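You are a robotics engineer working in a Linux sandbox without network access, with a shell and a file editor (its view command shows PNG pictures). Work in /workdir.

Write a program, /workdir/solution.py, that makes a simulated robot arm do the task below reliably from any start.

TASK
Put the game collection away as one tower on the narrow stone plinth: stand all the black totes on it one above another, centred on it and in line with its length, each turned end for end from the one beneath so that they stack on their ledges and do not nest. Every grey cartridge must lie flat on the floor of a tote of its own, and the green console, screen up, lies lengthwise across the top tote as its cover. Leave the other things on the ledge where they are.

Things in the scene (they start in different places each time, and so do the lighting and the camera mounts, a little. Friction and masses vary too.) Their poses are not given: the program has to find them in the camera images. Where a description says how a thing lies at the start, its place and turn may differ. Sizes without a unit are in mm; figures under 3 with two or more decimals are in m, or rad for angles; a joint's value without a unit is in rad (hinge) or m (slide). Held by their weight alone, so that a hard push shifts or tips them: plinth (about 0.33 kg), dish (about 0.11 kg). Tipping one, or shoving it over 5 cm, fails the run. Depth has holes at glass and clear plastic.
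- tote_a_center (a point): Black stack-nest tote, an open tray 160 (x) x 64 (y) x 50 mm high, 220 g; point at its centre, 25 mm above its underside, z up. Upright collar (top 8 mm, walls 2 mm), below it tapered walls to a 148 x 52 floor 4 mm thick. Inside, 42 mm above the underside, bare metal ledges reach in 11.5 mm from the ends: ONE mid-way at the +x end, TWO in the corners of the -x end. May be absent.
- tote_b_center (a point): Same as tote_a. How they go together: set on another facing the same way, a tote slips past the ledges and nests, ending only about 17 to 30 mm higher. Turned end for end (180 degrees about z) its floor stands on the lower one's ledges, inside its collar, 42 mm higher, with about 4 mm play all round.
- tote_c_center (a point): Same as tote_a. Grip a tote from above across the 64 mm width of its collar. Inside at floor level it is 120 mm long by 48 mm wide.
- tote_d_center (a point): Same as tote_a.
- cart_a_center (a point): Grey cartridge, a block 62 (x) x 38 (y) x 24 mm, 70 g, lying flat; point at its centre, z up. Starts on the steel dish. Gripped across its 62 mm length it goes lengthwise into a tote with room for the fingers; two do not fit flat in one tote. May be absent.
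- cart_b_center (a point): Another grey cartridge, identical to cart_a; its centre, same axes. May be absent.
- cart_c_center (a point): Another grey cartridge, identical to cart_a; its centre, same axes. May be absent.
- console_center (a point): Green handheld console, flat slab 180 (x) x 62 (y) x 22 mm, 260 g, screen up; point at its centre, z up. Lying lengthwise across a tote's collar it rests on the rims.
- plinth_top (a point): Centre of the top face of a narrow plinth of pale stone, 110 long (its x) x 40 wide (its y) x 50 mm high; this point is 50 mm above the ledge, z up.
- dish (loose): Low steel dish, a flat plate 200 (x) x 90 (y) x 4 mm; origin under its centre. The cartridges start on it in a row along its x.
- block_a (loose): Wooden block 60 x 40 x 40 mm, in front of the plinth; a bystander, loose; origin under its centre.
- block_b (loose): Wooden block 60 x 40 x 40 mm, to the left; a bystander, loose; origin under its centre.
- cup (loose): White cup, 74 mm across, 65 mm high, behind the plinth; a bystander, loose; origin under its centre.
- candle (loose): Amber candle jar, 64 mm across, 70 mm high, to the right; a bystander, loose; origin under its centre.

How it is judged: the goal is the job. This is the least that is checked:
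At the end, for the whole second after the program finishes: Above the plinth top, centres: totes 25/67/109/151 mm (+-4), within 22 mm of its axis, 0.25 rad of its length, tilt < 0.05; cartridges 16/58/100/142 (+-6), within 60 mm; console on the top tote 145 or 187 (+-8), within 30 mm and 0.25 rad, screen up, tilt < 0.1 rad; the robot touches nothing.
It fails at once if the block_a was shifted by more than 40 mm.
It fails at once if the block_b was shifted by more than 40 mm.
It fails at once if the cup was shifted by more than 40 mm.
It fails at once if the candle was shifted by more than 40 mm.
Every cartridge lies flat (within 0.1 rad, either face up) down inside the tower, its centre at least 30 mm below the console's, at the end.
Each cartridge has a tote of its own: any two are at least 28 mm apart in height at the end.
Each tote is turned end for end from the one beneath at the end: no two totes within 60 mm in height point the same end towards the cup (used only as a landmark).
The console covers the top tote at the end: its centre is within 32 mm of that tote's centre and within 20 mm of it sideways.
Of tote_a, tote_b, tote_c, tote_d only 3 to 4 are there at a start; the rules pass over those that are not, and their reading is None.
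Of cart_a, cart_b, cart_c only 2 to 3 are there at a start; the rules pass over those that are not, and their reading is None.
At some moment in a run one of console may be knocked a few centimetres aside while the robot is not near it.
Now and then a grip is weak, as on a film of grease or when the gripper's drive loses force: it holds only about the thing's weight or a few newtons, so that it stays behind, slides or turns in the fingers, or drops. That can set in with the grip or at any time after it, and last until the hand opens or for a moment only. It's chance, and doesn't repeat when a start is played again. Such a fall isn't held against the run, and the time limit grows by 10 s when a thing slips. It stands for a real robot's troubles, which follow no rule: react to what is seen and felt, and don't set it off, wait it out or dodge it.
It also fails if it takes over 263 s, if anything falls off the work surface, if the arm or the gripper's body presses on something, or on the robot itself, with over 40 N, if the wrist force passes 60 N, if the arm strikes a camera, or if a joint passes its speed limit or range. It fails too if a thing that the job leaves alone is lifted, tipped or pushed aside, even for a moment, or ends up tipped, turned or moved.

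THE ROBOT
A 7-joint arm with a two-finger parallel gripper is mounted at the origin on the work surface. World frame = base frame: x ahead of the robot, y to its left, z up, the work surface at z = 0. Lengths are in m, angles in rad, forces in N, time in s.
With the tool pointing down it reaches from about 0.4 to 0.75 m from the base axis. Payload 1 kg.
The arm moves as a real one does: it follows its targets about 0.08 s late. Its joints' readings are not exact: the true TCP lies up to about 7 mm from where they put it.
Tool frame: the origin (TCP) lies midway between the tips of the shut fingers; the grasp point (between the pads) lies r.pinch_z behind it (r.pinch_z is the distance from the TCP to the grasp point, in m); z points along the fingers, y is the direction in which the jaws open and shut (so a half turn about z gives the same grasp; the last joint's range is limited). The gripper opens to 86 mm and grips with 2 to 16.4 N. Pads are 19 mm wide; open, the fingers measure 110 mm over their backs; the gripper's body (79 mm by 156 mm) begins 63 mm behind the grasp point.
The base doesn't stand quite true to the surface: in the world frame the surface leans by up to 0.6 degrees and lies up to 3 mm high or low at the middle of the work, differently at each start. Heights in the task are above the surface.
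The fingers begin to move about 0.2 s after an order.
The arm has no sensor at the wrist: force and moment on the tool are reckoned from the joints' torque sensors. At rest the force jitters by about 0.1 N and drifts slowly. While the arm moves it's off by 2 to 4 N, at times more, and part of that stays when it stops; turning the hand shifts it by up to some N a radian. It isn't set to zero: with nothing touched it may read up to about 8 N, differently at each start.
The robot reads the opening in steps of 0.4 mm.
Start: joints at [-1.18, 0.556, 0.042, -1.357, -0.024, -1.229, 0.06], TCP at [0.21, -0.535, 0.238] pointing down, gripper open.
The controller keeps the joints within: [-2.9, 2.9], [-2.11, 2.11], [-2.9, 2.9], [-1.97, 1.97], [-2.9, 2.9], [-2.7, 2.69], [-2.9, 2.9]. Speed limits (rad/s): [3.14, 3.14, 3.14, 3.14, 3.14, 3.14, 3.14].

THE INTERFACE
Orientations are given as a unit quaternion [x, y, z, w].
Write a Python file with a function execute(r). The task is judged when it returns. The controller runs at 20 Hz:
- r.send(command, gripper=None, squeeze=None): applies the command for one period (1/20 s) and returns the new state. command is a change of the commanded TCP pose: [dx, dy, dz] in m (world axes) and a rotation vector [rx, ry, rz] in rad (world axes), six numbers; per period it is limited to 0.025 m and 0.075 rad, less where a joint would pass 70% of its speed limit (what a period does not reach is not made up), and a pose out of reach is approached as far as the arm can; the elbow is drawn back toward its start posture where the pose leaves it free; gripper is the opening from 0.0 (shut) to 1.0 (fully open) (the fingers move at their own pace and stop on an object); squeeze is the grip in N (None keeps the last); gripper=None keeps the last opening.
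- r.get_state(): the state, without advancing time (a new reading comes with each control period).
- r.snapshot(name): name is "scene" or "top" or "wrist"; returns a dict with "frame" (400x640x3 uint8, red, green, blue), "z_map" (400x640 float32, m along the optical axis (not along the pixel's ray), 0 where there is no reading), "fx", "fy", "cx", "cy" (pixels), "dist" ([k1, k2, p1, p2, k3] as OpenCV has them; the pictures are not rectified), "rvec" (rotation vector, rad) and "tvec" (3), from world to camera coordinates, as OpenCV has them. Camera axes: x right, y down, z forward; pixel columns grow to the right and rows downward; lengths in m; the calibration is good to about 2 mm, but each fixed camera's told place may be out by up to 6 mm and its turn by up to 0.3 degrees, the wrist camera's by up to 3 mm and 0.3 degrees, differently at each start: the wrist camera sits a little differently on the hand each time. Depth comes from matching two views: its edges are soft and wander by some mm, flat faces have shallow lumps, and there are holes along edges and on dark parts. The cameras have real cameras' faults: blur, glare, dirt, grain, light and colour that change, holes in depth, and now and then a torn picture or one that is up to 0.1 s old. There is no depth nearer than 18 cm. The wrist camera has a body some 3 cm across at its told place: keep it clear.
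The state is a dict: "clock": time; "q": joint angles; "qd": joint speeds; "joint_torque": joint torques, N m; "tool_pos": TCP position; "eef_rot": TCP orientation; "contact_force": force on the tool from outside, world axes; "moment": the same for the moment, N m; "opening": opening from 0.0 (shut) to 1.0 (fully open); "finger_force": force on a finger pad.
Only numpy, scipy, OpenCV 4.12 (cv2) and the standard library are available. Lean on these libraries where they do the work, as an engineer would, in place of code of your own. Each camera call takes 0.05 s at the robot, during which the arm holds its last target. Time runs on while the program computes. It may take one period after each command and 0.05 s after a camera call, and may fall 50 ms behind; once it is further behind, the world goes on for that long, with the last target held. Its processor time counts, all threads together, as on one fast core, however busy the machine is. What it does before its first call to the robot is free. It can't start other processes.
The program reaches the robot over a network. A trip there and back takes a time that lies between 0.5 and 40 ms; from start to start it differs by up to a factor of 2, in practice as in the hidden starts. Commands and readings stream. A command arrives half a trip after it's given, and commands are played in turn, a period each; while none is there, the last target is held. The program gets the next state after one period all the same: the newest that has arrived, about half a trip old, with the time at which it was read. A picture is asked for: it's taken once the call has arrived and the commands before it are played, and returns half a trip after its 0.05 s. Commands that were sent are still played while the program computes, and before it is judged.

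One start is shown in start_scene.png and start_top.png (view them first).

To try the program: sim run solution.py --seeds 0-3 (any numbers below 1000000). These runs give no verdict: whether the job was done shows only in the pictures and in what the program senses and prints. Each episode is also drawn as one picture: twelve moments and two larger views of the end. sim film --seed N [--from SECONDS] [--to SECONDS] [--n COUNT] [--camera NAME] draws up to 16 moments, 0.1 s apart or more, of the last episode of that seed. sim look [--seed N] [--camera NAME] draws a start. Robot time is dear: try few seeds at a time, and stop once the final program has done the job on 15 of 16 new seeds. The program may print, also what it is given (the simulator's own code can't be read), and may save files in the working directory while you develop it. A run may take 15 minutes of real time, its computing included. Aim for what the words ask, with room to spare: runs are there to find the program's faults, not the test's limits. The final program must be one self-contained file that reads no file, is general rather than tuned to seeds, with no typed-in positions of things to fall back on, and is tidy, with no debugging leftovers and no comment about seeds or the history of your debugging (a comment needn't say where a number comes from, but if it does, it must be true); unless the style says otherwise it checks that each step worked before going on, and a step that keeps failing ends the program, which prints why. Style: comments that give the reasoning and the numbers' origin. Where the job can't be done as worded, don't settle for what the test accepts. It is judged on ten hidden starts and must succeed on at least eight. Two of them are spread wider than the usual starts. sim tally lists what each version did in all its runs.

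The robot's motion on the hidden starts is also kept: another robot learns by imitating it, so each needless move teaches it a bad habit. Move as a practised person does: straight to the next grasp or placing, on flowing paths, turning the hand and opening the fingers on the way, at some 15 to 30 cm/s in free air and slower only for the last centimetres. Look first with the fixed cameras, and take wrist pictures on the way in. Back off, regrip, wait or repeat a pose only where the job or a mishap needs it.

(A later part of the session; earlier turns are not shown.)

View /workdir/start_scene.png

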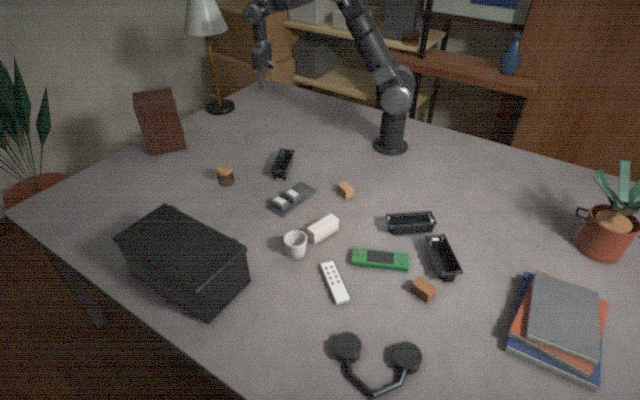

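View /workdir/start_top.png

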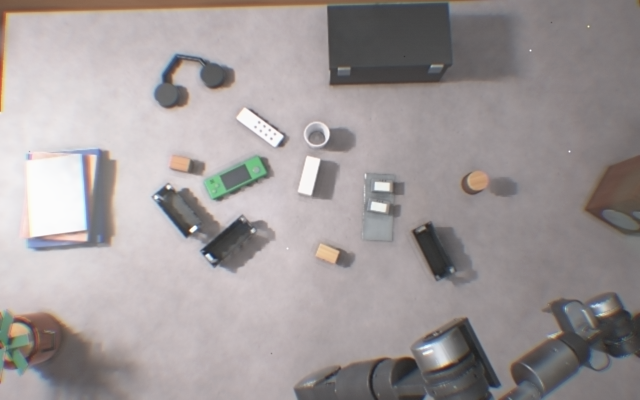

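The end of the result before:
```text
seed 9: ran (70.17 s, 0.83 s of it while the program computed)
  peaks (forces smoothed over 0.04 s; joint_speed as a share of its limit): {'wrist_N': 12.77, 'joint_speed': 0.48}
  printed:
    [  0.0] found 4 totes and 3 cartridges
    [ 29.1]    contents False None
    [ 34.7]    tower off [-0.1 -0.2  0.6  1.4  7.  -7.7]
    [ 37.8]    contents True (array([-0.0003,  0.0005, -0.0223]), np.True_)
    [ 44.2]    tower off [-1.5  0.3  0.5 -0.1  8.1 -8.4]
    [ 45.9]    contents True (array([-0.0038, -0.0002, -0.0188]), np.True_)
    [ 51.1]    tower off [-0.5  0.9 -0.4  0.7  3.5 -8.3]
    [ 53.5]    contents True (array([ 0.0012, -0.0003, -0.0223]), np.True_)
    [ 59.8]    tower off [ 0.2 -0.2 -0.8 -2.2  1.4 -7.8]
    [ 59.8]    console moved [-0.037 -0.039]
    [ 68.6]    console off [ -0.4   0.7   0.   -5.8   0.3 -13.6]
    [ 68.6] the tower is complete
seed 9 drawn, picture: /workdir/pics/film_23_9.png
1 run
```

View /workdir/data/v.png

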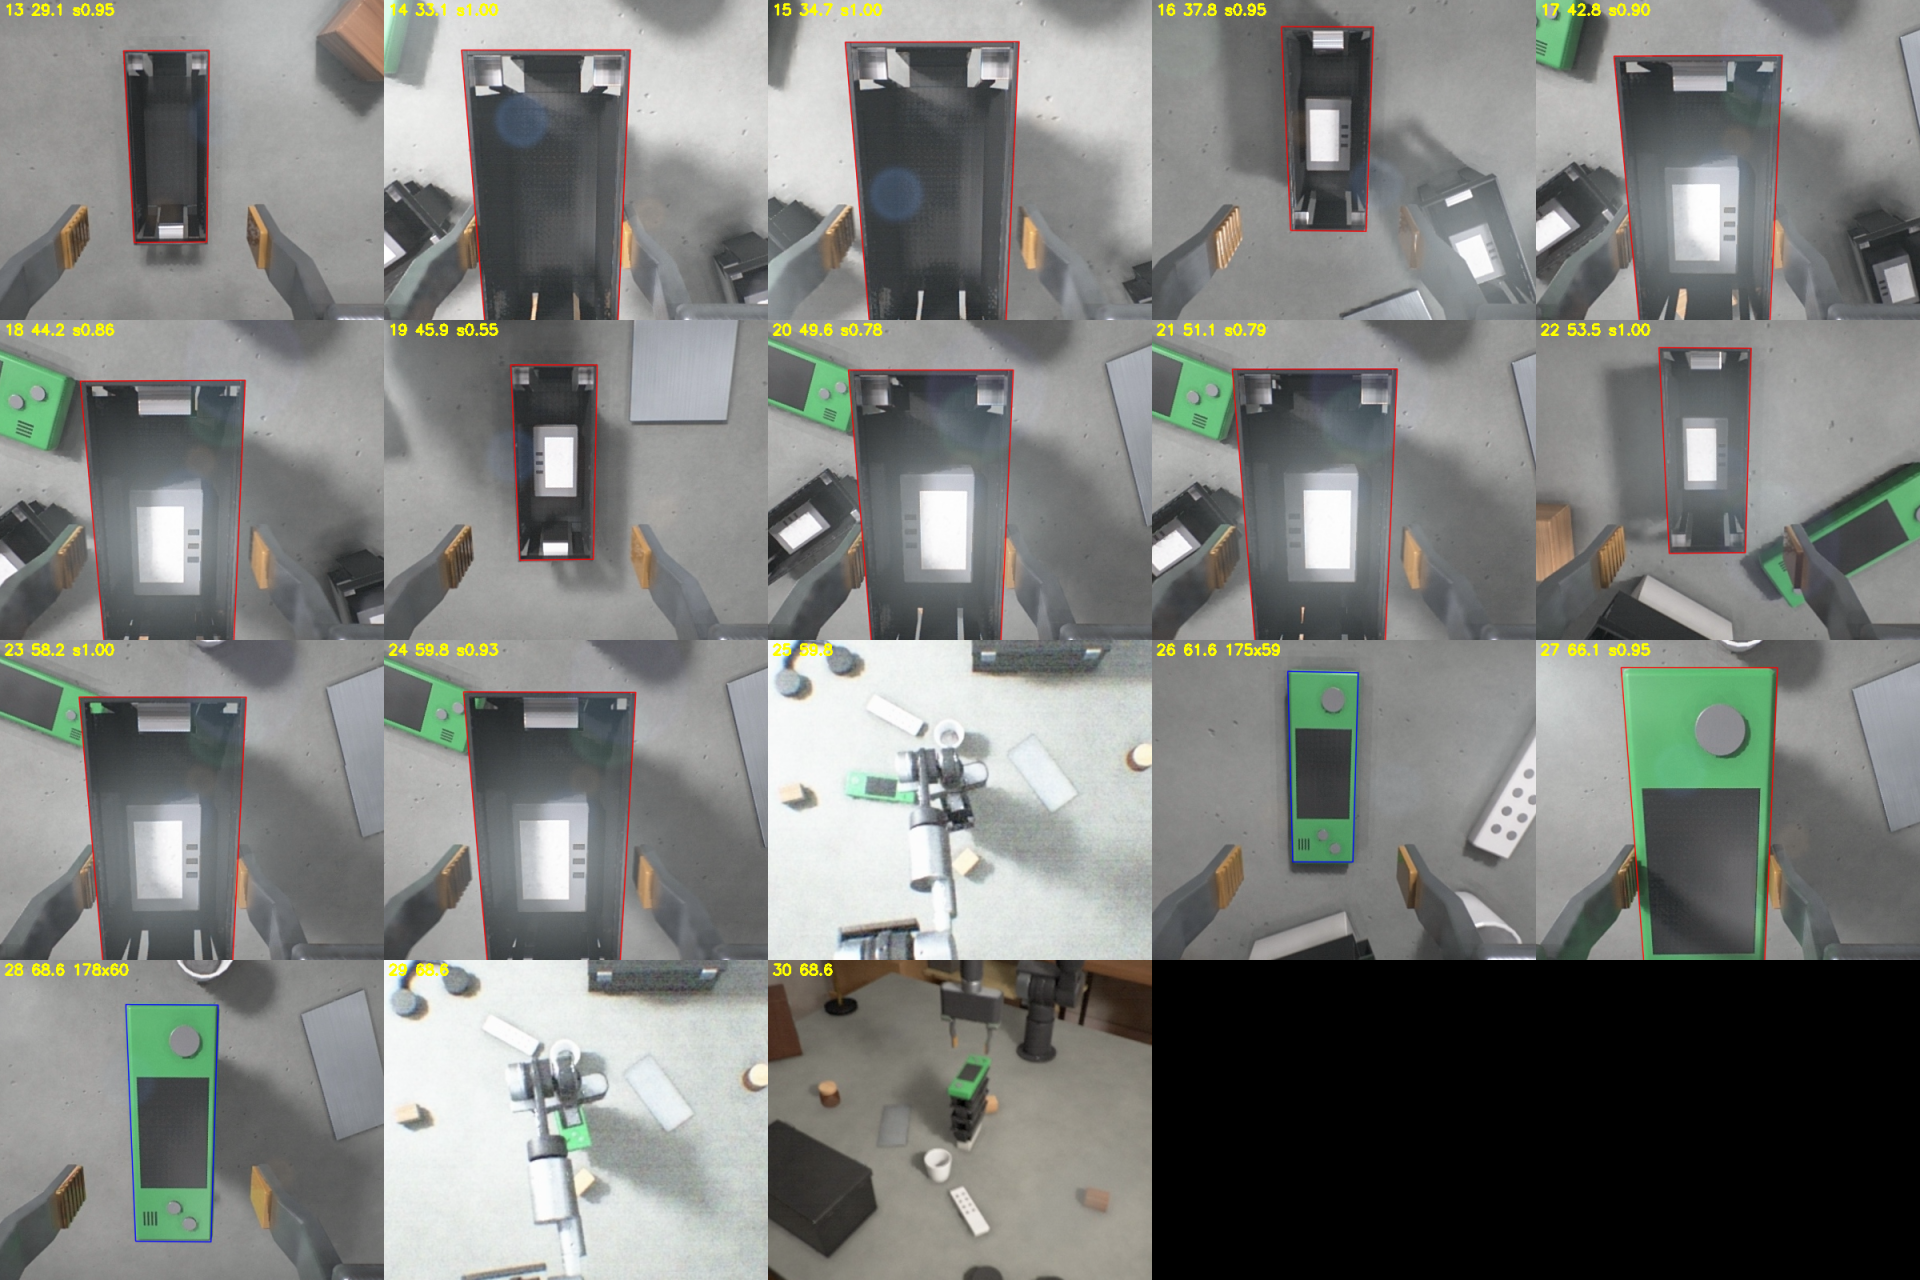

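```bash
cd /workdir; cat > dev/zoom.py <<'E'
import sys; sys.path.insert(0,'dev'); from load import load
exec(open('dev/full.py').read())
np.set_printoptions(precision=4,suppress=True,linewidth=160)
ims=[]
for a in sys.argv[1:]:
    seed,i=map(int,a.split(':')); L=load(seed); v=View([L['shots'][i][2]])
    j,k,cam,p,(a,b),sup=[f for f in L['fits'] if f[0]==i][-1]; v.camera=cam
    X,Y=np.meshgrid(np.arange(-.095,.095,.0002),np.arange(-.045,.045,.0002)); P=apply(matrix(p),np.c_[X.ravel(),Y.ravel(),0*X.ravel()]).reshape(*X.shape,3)
    im=np.clip(sample(v.rgb,v.project(P))*1.4,0,255).astype(np.uint8)[...,::-1].copy()
    for x in range(75,876,20): im[65,x:x+4]=im[385,x:x+4]=(0,0,255)
    for y in range(65,386,20): im[y:y+4,75]=im[y:y+4,875]=(0,0,255)
    d=sample(v.cloud()[0][...,2]*(v.depth>0),v.project(P)); h=cv2.applyColorMap(np.clip((d-p[2]+.055)/.065*255,0,255).astype(np.uint8),cv2.COLORMAP_TURBO)
    ims.append(np.hstack([im,h])); print(p,v.table(),sup)
cv2.imwrite('data/v.png',np.vstack(ims))
E
python3 dev/zoom.py 9:19 13:11 10:17 10:21
```

View /workdir/data/v.png

```text
[ 0.4682 -0.1684  0.0463 -2.5479 -0.0118 -0.0109] [-0.0148  0.0032  0.0066] 0.55
[ 0.5014  0.508   0.0504 -1.8181 -0.0088 -0.0117] [-0.0134 -0.004   0.009 ] 0.6
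[ 0.0022  0.0012  0.0196 -0.0051  0.0447 -0.    ] None 0.5
[0.4298 0.3844 0.0488 1.8632 0.0019 0.0168] [-0.0162 -0.0038  0.0095] 0.7
```

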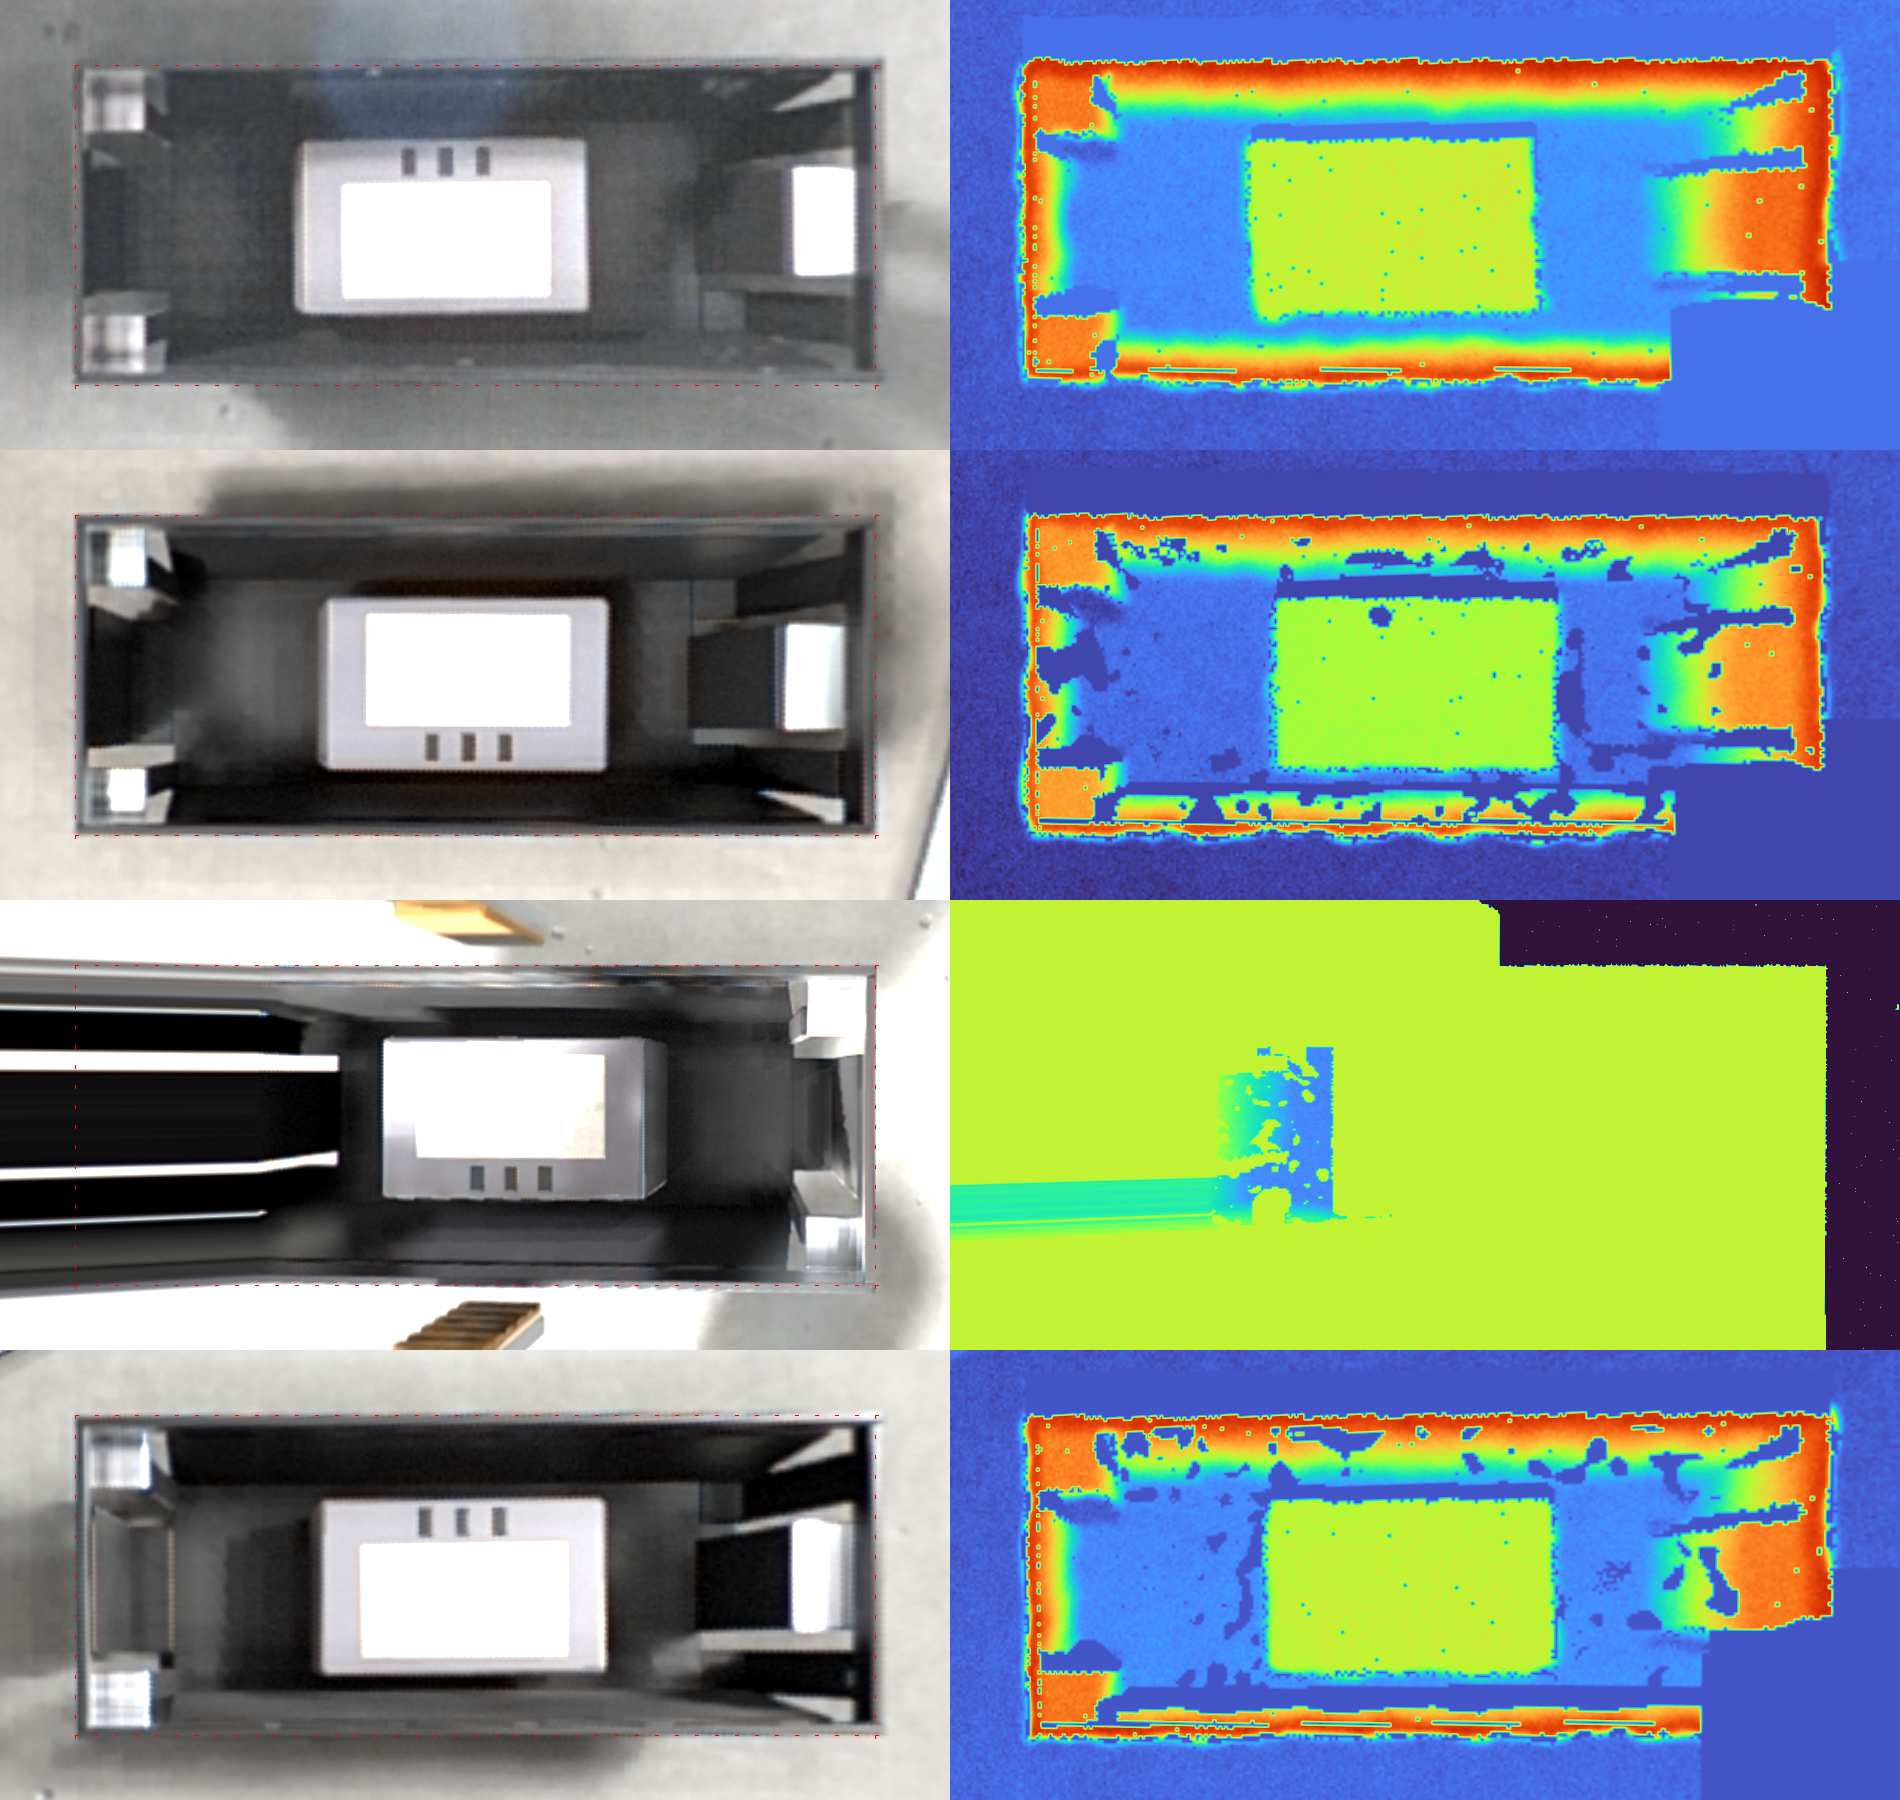

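```bash
cd /workdir; python3 - <<'E'
s=open('src/b_view.py').read()
a=s.index('class Outline:'); b=s.index('def ledge_pattern')
s=s[:a]+'''class Outline:
    """Fits a tote's rim or the console's top to the edges in a wrist picture.

    Colour edges are sharp where depth edges wander, and they are there at less
    than the 18 cm that depth needs.
    """

    def __init__(self, view, kind):
        self.view, self.half = view, np.array(SIZE[kind][:2]) / 2
        # `image` rises on leaving the thing; `insets` are its edges, from the outside in.
        if kind == "tote":
            # A lit rim can match a shaded table; then only the 2 mm wall's inner edge shows.
            self.image, self.insets = view.shine(), (0.0, 0.002)
        else:
            # The console's rounded edge keeps its colour to about 1 mm from the outside.
            self.image, self.insets = -view.greenness(), (0.001,)

    def add_depth(self, beyond, weight):
        """Raise the image where depth shows background; this works in any light."""
        self.image = self.image + weight * cv2.medianBlur(beyond.astype(np.uint8), 3).astype(np.float32)

    def gradient(self, blur):
        """Gradient, scaled so that a step of height 1 gives about 1."""
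        image = cv2.GaussianBlur(self.image, (0, 0), blur)
        scale = 2.5 * np.hypot(blur, 0.8) / 8
        grad = cv2.merge([cv2.Sobel(image, -1, 1, 0, scale=scale),
                          cv2.Sobel(image, -1, 0, 1, scale=scale)])
        return cv2.bitwise_and(grad, grad, mask=1 - self.view.hidden)

    def points(self, p, per_side, insets):
        """Visible points of each edge, their outward normals in the picture, and their sides."""
        m, sides = matrix(p), np.repeat(np.arange(4), per_side)
        out = np.array([(1, 0, 0), (0, 1, 0), (-1, 0, 0), (0, -1, 0)], float)[sides]
        along = np.cross((0, 0, 1), out)
        share = np.tile(np.linspace(-0.9, 0.9, per_side), 4)[:, None]
        points = (out + share * along) * (*self.half, 0)
        uv = self.view.project(apply(m, points))
        normals = (self.view.project(apply(m, points + 0.001 * along)) - uv)[:, ::-1] * (-1, 1)
        normals /= np.linalg.norm(normals, axis=1, keepdims=True)
        seen = (np.abs(uv - (320, 200)) < (315, 196)).all(1) & (sample(self.view.hidden, uv[None])[0] == 0)
        return [(points - inset * out)[seen] for inset in insets], normals[seen], sides[seen]

    def rises(self, p, blur, offsets, insets):
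        """Outward rise of the image at each inset, offset and outline point."""
        edges, normals, _ = self.points(p, 8, insets)
        if not len(normals):
            return np.zeros((len(insets), len(offsets), 1))
        gradient, poses = self.gradient(blur), matrix(p) @ matrix(offsets)
        return [np.einsum("gnk,nk->gn", sample(gradient, self.view.project(apply(poses, edge))), normals)
                for edge in edges]

    def coarse(self, p, offsets):
        """The best of a grid of offsets (in the thing's own frame), to some 3 mm."""
        rise, = self.rises(p, 3, offsets, [0.001])
        # Clipped, so that a few bright glints cannot outvote a whole faint edge.
        return compose(p, offsets[np.clip(rise, -0.1, 0.4).sum(1).argmax()])

    def fine(self, p, offsets):
        """Likewise to 1 mm: edges where the model has them, and calm just outside."""
        outside, outer, *inner = self.rises(p, 1.1, offsets, (-0.002,) + self.insets)
        merit = np.minimum(np.maximum(outer, -0.5 * outer), 0.2) - 0.7 * np.minimum(np.abs(outside), 0.2)
        for rise in inner:
            merit += 0.5 * np.minimum(np.abs(rise), 0.2)
        return compose(p, offsets[merit.sum(1).argmax()])

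    def refine(self, p, sigma):
        """Pull the outline onto the nearest edges; sigma says how far each pose value may stray.

        The support is the share of points that lie on an edge, on the third best side
        in view: three sides fix the pose.
        """
        start, sigma, gradient = p.copy(), np.array(sigma), self.gradient(0.8)
        for reach in (2.5, 1.75):
            edges, normals, sides = self.points(p, 20, self.insets)
            if len(sides) < 20:
                return Fit(p, 0.0)
            points, normals = np.vstack(edges), np.tile(normals, (len(edges), 1))
            outer = np.arange(len(points)) < len(sides)
            steps = span(reach, 0.25)
            uv = self.view.project(apply(matrix(p), points))
            rise = np.einsum("nsk,nk->ns", sample(
                gradient, uv[:, None] + steps[:, None] * normals[:, None]), normals)
            rise = np.where(outer[:, None], np.maximum(rise, -0.5 * rise), np.abs(rise))
            peak = rise.argmax(1)
            found = (rise.max(1) > 0.035) & (peak > 0) & (peak < len(steps) - 1)
            edge, weight = uv + steps[peak, None] * normals, np.where(outer, 1, 0.5)[found]

            def misses(q):
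                return ((self.view.project(apply(matrix(q), points)) - edge) * normals).sum(1)

            def residuals(d):
                miss = misses(start + d * sigma)[found]
                # Cauchy loss on the pixels only: stray edges fade out, the prior does not.
                return np.r_[weight * np.sign(miss) * np.sqrt(np.log1p((miss / 0.8) ** 2)), d]

            p = start + sigma * least_squares(residuals, (p - start) / sigma, method="lm",
                                              ftol=1e-3, max_nfev=50).x
        on_edge = (found & (np.abs(misses(p)) < 1.0)).reshape(len(edges), -1).any(0)
        shares = [on_edge[sides == k].mean() for k in range(4) if (sides == k).sum() >= 5]
        return Fit(p, float(sorted(shares)[-3:][0]) if len(shares) > 1 else 0.0)


'''+s[b:]
open('src/b_view.py','w').write(s)

s=open('src/f_read.py').read()
a=s.index('def fit_rim'); b=s.index('def right_way_round')
s=s[:a]+'''def fit_rim(view, p, reach, sigma):
    """Fit a tote's rim within `reach` of pose p, from coarse to fine."""
    points, ok = view.cloud()
    below_rim = cv2.transform(points, np.linalg.inv(matrix(p))[2:3]) < -0.025
    outline = Outline(view, "tote")
    outline.add_depth(ok & below_rim, 0.25)
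    p = outline.coarse(p, pose_grid(x=span(reach, 0.003), y=span(0.85 * reach, 0.003),
                                    yaw=span(10 * reach, 0.05)))
    outline = Outline(view, "tote")
    p = outline.fine(p, pose_grid(x=span(0.003, 0.001), y=span(0.003, 0.001), z=span(0.002, 0.002),
                                  yaw=span(0.036, 0.012)))
    return outline.refine(p, sigma)


'''+s[b:]
a=s.index('def read_held'); b=s.index('def screen_is_up')
s=s[:a]+'''def read_held(view, kind, guess):
    """A tote or the console between the fingers, where it may have slid or swung."""
    outline = Outline(view, kind)
    # The thing is too near for depth, so whatever has depth beside it is background.
    outline.add_depth(view.depth > 0, 0.15)
    # The pads fix its yaw and roll; its y varies with the camera's mount alone.
    sigma = (0.003, 0.002, 0.002, 0.006, 0.02, 0.002)
    near = pose_grid(x=span(0.004, 0.001), y=span(0.004, 0.001), z=span(0.004, 0.002), pitch=span(0.02, 0.02))
    fit = outline.refine(outline.fine(guess, near), sigma)
    if fit.support < 0.75:
        p = outline.coarse(pose(guess[0], fit.pose[1], guess[2]), pose_grid(
            x=span(0.016, 0.002), z=span(0.014, 0.0035) - 0.007, pitch=span(0.6, 0.04)))
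        fit = max(fit, outline.refine(outline.fine(p, near), sigma), key=lambda f: f.support)
    return fit.pose if fit.support >= 0.5 else None


'''+s[b:]
open('src/f_read.py','w').write(s)
E
cat src/[a-z]_*.py > dev/full.py
cat > dev/ev.py <<'E'
import sys,time; sys.path.insert(0,'dev'); from load import load
exec(open('dev/full.py').read())
np.set_printoptions(precision=1,suppress=True,linewidth=180,floatmode='fixed')
_r=Outline.refine; SUP=[]
def rr(s,p,g):
    f=_r(s,p,g); SUP.append(f.support); return f
Outline.refine=rr
rng=np.random.default_rng(0)
def mk(d,cam,mount,op,mode):
    d=dict(d); f=d['frame'].astype(np.float32)
    if mode==1: f=cv2.GaussianBlur(f,(0,0),1.3)*.2+rng.normal(0,2,f.shape)
    if mode==2: f=cv2.GaussianBlur(f,(0,0),.8)*1.8+25+rng.normal(0,12,f.shape)
    d['frame']=np.clip(f,0,255).astype(np.uint8); v=View([d]); v.camera=cam
    hand=cam@np.linalg.inv(mount); inner=op/2-.003
    for side in(1,-1): v.hide(apply(hand,np.array(list(itertools.product((-0.014, 0.014), (side * inner, side * 0.06), (-0.002, 0.06))))))
    v.hidden[370:]=1; return v
for seed in sys.argv[1:]:
    L=load(seed); mount=[f[2] for f in L['fits'] if f[1]=='o' and abs(f[2][0,3])<.1][0]; done=set()
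    for i,k,cam,p,(a,b),sup in L['fits']:
        if k!='o' or i in done: continue
        done.add(i); t=L['shots'][i][1]; op=[s[0]['opening'] for s in L['steps'] if s[0]['clock']<=t][-1]*.086
        held=abs(cam[0,3])<.1; out=''; ref=None
        for mode in range(3):
            v=mk(L['shots'][i][2],cam,mount,op,mode); t0=time.process_time(); SUP.clear()
            if held: q=read_held(v,'tote' if a<.17 else 'console',pose(0,0,.017))
            else: q=read_tote(v,p+pose(.008,-.007,0,.08))
            dt=time.process_time()-t0
            if q is None: out+=f' | None {max(SUP+[0]):.2f}'; continue
            if mode==0:
                ref=q; out+=f" {(q if held else compose(inverse(p),q))[:5]*1e3} "+('' if held else f'h{(q[2]-level(v.table(),q))*1e3:.1f} D{rim_in_depth(v,q)} ')+f"s{max(SUP):.2f} {dt*1e3:.0f}ms"
            elif ref is not None: out+=f' | {compose(inverse(ref),q)[:3]*1e3} {max(SUP):.2f}'
        print(seed,i,('H' if a<.17 else 'C') if held else 'T',f'{sup:.2f}',out)
E
python3 dev/ev.py 8 9 10 11 13
```

```text
8 10 T 1.00  [-0.2  0.1  0.4  1.4 -1.6] h48.9 DTrue s0.95 33ms | [ 0.4  0.1 -0.5] 0.70 | [ 0.5 -0.2 -1.2] 0.85
8 12 T 1.00  [-0.0 -0.0 -0.1 -0.3 -0.7] h49.6 DTrue s1.00 29ms | [ 0.1  0.2 -0.4] 0.75 | [ 0.5 -0.1 -1.2] 0.95
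8 13 T 1.00  [-0.0  0.0 -0.1  0.3 -0.9] h49.4 DTrue s1.00 27ms | [-0.2  0.1 -0.4] 0.65 | [ 0.2  0.1 -0.4] 0.90
8 14 H 0.88  [ -0.4   1.4  17.5  -1.6 -12.8] s1.00 16ms | [ 0.1 -0.2 -0.1] 0.88 | [ 0.4 -0.7 -1.6] 0.75
8 15 H 1.00  [ 1.6  0.4 19.8 -3.4 -9.3] s1.00 16ms | [ 0.0 -0.0 -0.4] 1.00 | [ 0.1 -0.6 -3.8] 0.85
8 16 T 0.95  [ 0.0 -0.0 -0.4  0.5 -2.1] h48.3 DTrue s0.95 28ms | [ 0.2 -0.1 -0.4] 0.85 | [ 0.1  0.0 -0.7] 0.90
8 17 H 1.00  [ 0.7  1.3 17.5 -3.0  0.6] s1.00 17ms | [ 0.0 -0.0  0.5] 0.75 | [ 0.3 -0.5 -2.3] 0.88
8 18 H 1.00  [ 0.9  1.2 18.8 -4.0 14.2] s0.93 16ms | [-0.0 -0.1 -0.2] 1.00 | [ 0.2 -0.5 -3.5] 0.90
8 19 T 0.70  [-0.0 -0.1 -0.4 -2.8 -1.8] h49.1 DTrue s1.00 27ms | [-0.1 -0.3 -0.6] 0.55 | [-0.2  0.4 -2.8] 0.60
8 20 H 1.00  [ 1.5  1.4 18.2 -3.5 18.8] s1.00 16ms | [ 0.0 -0.0 -0.4] 1.00 | [ 0.4 -0.5 -3.9] 0.90
8 21 H 1.00  [ 2.7  0.5 20.0 -3.3  9.6] s1.00 16ms | [ 0.1  0.0 -0.5] 1.00 | [ 0.4 -0.5 -3.7] 0.92
8 22 T 0.65  [-0.0  0.2  0.1 -2.1 -0.3] h49.1 DTrue s0.70 27ms | [ 0.2 -0.4  0.3] 0.65 | [ 0.2 -0.9 -1.8] 0.85
8 23 H 1.00  [ 0.2  1.1 18.0 -3.6  3.9] s1.00 16ms | [ 0.1 -0.1 -0.5] 0.88 | [-0.0  0.0 -0.3] 0.88
8 24 H 1.00  [ 1.7  1.1 18.4 -6.1 29.5] s0.95 15ms | [-0.0 -0.0  0.0] 0.95 | [-0.1  0.1 -0.8] 0.80
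8 27 C 0.90  [ 0.5  1.3 14.0 -2.4  4.5] s0.89 15ms | [-0.1 -0.0  0.4] 0.95 | None 0.00
9 8 T 0.95  [ 0.0  0.0 -0.1 -0.1  0.6] h50.8 DTrue s0.90 29ms | [-0.2  0.4 -1.5] 0.70 | [ 0.1  0.3 -0.7] 0.75
9 10 T 1.00  [ 0.0  0.0 -0.1 -0.8  0.2] h50.6 DTrue s1.00 26ms | [ 0.2  0.0 -0.7] 0.75 | [ 0.1  0.2 -0.8] 0.85
9 12 T 0.95  [-0.0  0.0 -0.1 -1.0  0.2] h50.5 DTrue s0.85 27ms | [-0.0  0.2 -0.6] 0.80 | [-0.0  0.2 -0.7] 0.95
9 13 T 0.95  [ 0.3  0.2  2.8  1.2 -8.7] h49.6 DTrue s0.90 30ms | [ 0.2 -0.1 -1.2] 0.95 | [ 0.3 -0.1 -1.8] 0.95
9 14 H 1.00  [ 0.7 -0.8 20.1  0.2 13.8] s1.00 16ms | [ 0.1 -0.1 -0.1] 1.00 | [ 0.2 -0.2 -0.3] 0.62
9 15 H 1.00  [ 3.3 -2.0 23.1  1.8 11.7] s1.00 16ms | [ 0.0  0.0 -0.3] 0.90 | [ 0.1 -0.0 -0.8] 0.80
9 16 T 0.95  [-0.0 -0.1 -0.1  1.0 -1.9] h50.7 DTrue s0.90 28ms | [-0.1  0.4 -1.1] 0.75 | [-0.1  0.4 -1.3] 0.85
9 17 H 0.90  [ -1.4  -1.0  18.3   1.8 -15.1] s0.95 16ms | [ 0.1  0.0 -0.2] 0.89 | [ 0.0 -0.0 -0.5] 0.89
9 18 H 0.86  [-3.1 -1.2 17.6  2.0  8.2] s0.86 15ms | [ 0.0  0.0 -0.4] 0.79 | [ 0.0  0.0 -0.7] 0.64
9 19 T 0.55  [ 1.4  0.4 -0.1 -2.5 -2.4] h47.1 DTrue s0.90 34ms | [-0.1 -0.4 -2.3] 0.90 | [-1.9 -1.4  0.8] 0.90
9 20 H 0.78  [ 0.9 -1.0 17.3  0.2 16.0] s1.00 15ms | [ 0.1 -0.1  0.0] 0.75 | [ 0.0 -0.1 -0.3] 0.75
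9 21 H 0.79  [ 1.2 -1.0 17.2  1.3 11.8] s0.79 16ms | [ 0.1  0.1 -0.4] 0.64 | [ 0.0  0.1 -0.5] 0.64
9 22 T 1.00  [-0.0  0.0 -0.1  1.2 -1.3] h50.7 DTrue s0.95 26ms | [ 0.0  0.1 -0.3] 0.90 | [-0.0  0.4 -0.8] 0.55
9 23 H 1.00  [-1.9 -0.9 18.2 -1.4 -5.9] s1.00 15ms | [ 0.1  0.1 -0.4] 1.00 | [ 0.0 -0.0 -0.9] 1.00
9 24 H 0.93  [-0.3 -2.1 21.1 -2.8 -7.2] s1.00 16ms | [ 0.1 -0.1  0.1] 1.00 | [-0.0 -0.2 -0.4] 1.00
9 27 C 0.95  [ 0.1 -1.1 15.9 -3.0  7.4] s0.90 15ms | [-0.1  0.2  0.2] 0.56 | None 0.00
10 8 T 0.90  [-0.0  0.0 -0.1 -0.6 -0.4] h49.5 DTrue s0.90 29ms | [ 0.0  0.1 -0.6] 0.70 | [-0.5  0.5 -2.2] 0.75
10 10 T 0.90  [ 0.0 -0.0 -0.0  0.7  1.0] h49.3 DTrue s0.85 29ms | [-0.2  0.0 -0.4] 0.65 | [-0.6  0.2 -1.8] 0.70
10 13 T 1.00  [-0.1  0.0  0.3 -0.1  0.3] h49.3 DTrue s1.00 26ms | [ 0.2 -0.3 -0.2] 0.75 | [ 0.6  0.5 -2.1] 0.70
10 15 T 1.00  [-0.1  0.0 -0.1 -0.9 -2.1] h48.1 DTrue s0.95 27ms | [-0.4 -0.0 -0.8] 0.80 | [-0.3  0.0 -1.3] 0.90
10 16 H 0.88  [ 0.6  2.1 18.3 -2.6  2.2] s0.88 15ms | None 0.25 | [ 0.3 -0.4 -3.7] 0.89
10 17 H 0.60  [ 1.8  1.3 20.0 -0.6  1.3] s1.00 16ms | [ 0.1 -0.1 -0.2] 0.70 | [ 0.3 -0.5 -3.7] 0.91
10 18 T 1.00  [-0.1 -0.1  1.0  0.6  2.7] h49.3 DTrue s1.00 27ms | [ 0.3  0.3 -1.3] 0.60 | [ 0.4  0.1 -2.1] 0.95
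10 19 H 0.85  [ 1.1  2.1 18.6 -1.6 -6.1] s1.00 14ms | [ 0.1 -0.0 -0.3] 0.88 | [-0.0  0.1 -0.3] 0.88
10 20 H 0.70  [ 1.8  1.6 19.7  0.7  4.6] s0.90 16ms | [ 0.6 -0.3 -1.4] 0.80 | [ 0.4 -0.4 -3.9] 1.00
10 21 T 0.70  [-0.1 -0.1 -0.8  0.9 -2.3] h46.9 DTrue s0.85 25ms | [-0.1  0.0  0.5] 0.85 | [-0.1 -0.2 -0.2] 0.95
10 22 H 1.00  [ -0.9   2.1  18.7  -2.4 -11.4] s1.00 14ms | [ 0.1 -0.1 -0.1] 0.88 | [-0.0 -0.0 -0.4] 0.50
10 23 H 0.80  [ 0.1  2.0 19.7 -2.3 -2.5] s0.90 14ms | [ 0.1 -0.0 -0.7] 0.80 | [ 0.3 -0.5 -4.0] 0.86
10 26 C 0.90  [10.9  1.5 13.0 -2.8 -7.8] s0.70 39ms | None 0.10 | None 0.12
11 8 T 1.00  [-0.0 -0.1 -0.1 -0.7 -0.9] h48.8 DTrue s1.00 27ms | [ 0.2  0.1 -0.1] 0.80 | [ 0.1 -0.0 -0.5] 0.95
11 10 T 0.90  [ 0.0  0.1 -0.2 -1.1  0.6] h48.3 DTrue s0.85 27ms | [ 0.1 -0.2 -0.4] 0.70 | [ 0.1 -0.7 -0.9] 0.75
11 11 T 0.95  [-0.0  1.4 -0.2  4.3 -0.0] h48.0 DTrue s0.95 28ms | [ 0.0 -0.3 -0.3] 0.85 | [ 0.1 -0.4 -1.8] 0.65
11 12 H 0.90  [ 0.7  0.9 13.1 -2.8 13.3] s1.00 15ms | [-0.4 -1.7  4.2] 0.89 | [-0.4 -1.5  4.3] 0.75
11 13 H 0.70  [ 0.3 -0.8 17.6 -3.2  2.3] s1.00 16ms | [ 0.0 -0.0 -0.1] 1.00 | [-0.0 -0.0 -0.5] 0.71
11 14 T 0.85  [ 0.2 -0.0  2.0 -0.9 -9.4] h48.7 DTrue s1.00 27ms | [-0.2  0.1 -0.7] 0.65 | [-0.1  0.9 -0.7] 0.70
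11 15 H 0.90  [ -2.0  -0.8  21.6  -1.4 -11.3] s0.88 15ms | [0.1 0.1 0.3] 1.00 | [ 0.2 -0.5 -3.0] 1.00
11 16 H 0.85  [ -1.4  -0.9  20.3   0.1 -31.7] s0.73 49ms | [-0.1 -1.5  3.5] 0.50 | [ 0.1 -0.2 -1.4] 0.95
11 17 T 0.75  [-0.2 -0.2  1.4 -3.1  0.9] h48.2 DTrue s1.00 28ms | [ 0.1 -0.4 -0.4] 0.60 | [ 0.3  0.0 -2.1] 0.70
11 18 H 0.90  [ 1.0  0.8 15.6 -0.9 18.0] s1.00 15ms | [ 0.1  0.2 -1.1] 0.78 | [-0.1 -2.0  1.4] 1.00
11 19 H 0.90  [ 1.7 -0.2 20.2 -3.6 20.1] s1.00 17ms | [-0.0  0.0 -0.2] 0.50 | [-0.1  0.1 -0.4] 0.86
11 22 C 0.80  [ 0.8 -0.8 14.0 -1.2  1.2] s0.90 15ms | [0.1 0.2 2.3] 0.60 | None 0.00
13 8 T 0.95  [-0.0 -0.0 -0.2 -0.8 -0.2] h50.3 DTrue s1.00 27ms | [-0.0 -0.1 -0.6] 0.70 | [-0.6 -1.9 -5.6] 0.85
13 10 T 0.75  [-0.1  0.0  0.1 -0.9  0.5] h50.8 DTrue s1.00 27ms | [-0.0 -0.6 -0.4] 0.85 | [-0.0 -0.6 -1.0] 0.75
13 11 T 0.60  [-0.0  0.0 -0.2 -0.1 -0.8] h50.0 DTrue s0.95 26ms | [-0.1 -0.2 -0.5] 0.80 | [ 0.2 -0.2 -0.8] 0.70
13 12 H 0.88  [ 0.8 -1.3 17.1  1.0 13.1] s1.00 15ms | [ 0.0 -0.0 -0.2] 0.86 | [-0.0  0.1 -1.0] 0.86
13 13 H 0.90  [ 2.9 -0.6 18.9  2.5  2.2] s1.00 15ms | [-0.0 -0.1 -0.2] 1.00 | [ 0.4 -0.4 -2.2] 0.80
13 14 T 1.00  [-0.0  0.0  0.0  1.1 -1.3] h50.4 DTrue s1.00 25ms | [-0.0 -0.4 -1.0] 0.55 | [-0.1 -0.1 -0.2] 0.95
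13 15 H 1.00  [ 3.2 -1.4 16.1  0.5 15.5] s1.00 14ms | [-0.0 -0.0 -0.4] 1.00 | [-0.2 -0.0 -0.7] 1.00
13 16 H 0.87  [ 3.0 -1.3 16.3 -1.6 19.1] s1.00 15ms | [ 0.0  0.0 -0.3] 1.00 | [ 0.0 -0.0 -0.4] 0.73
13 17 T 0.80  [ 0.0  0.1 -0.1  0.7  0.5] h50.3 DTrue s1.00 25ms | [-0.1  0.1 -0.2] 0.65 | [-0.1  0.4 -1.3] 0.60
```

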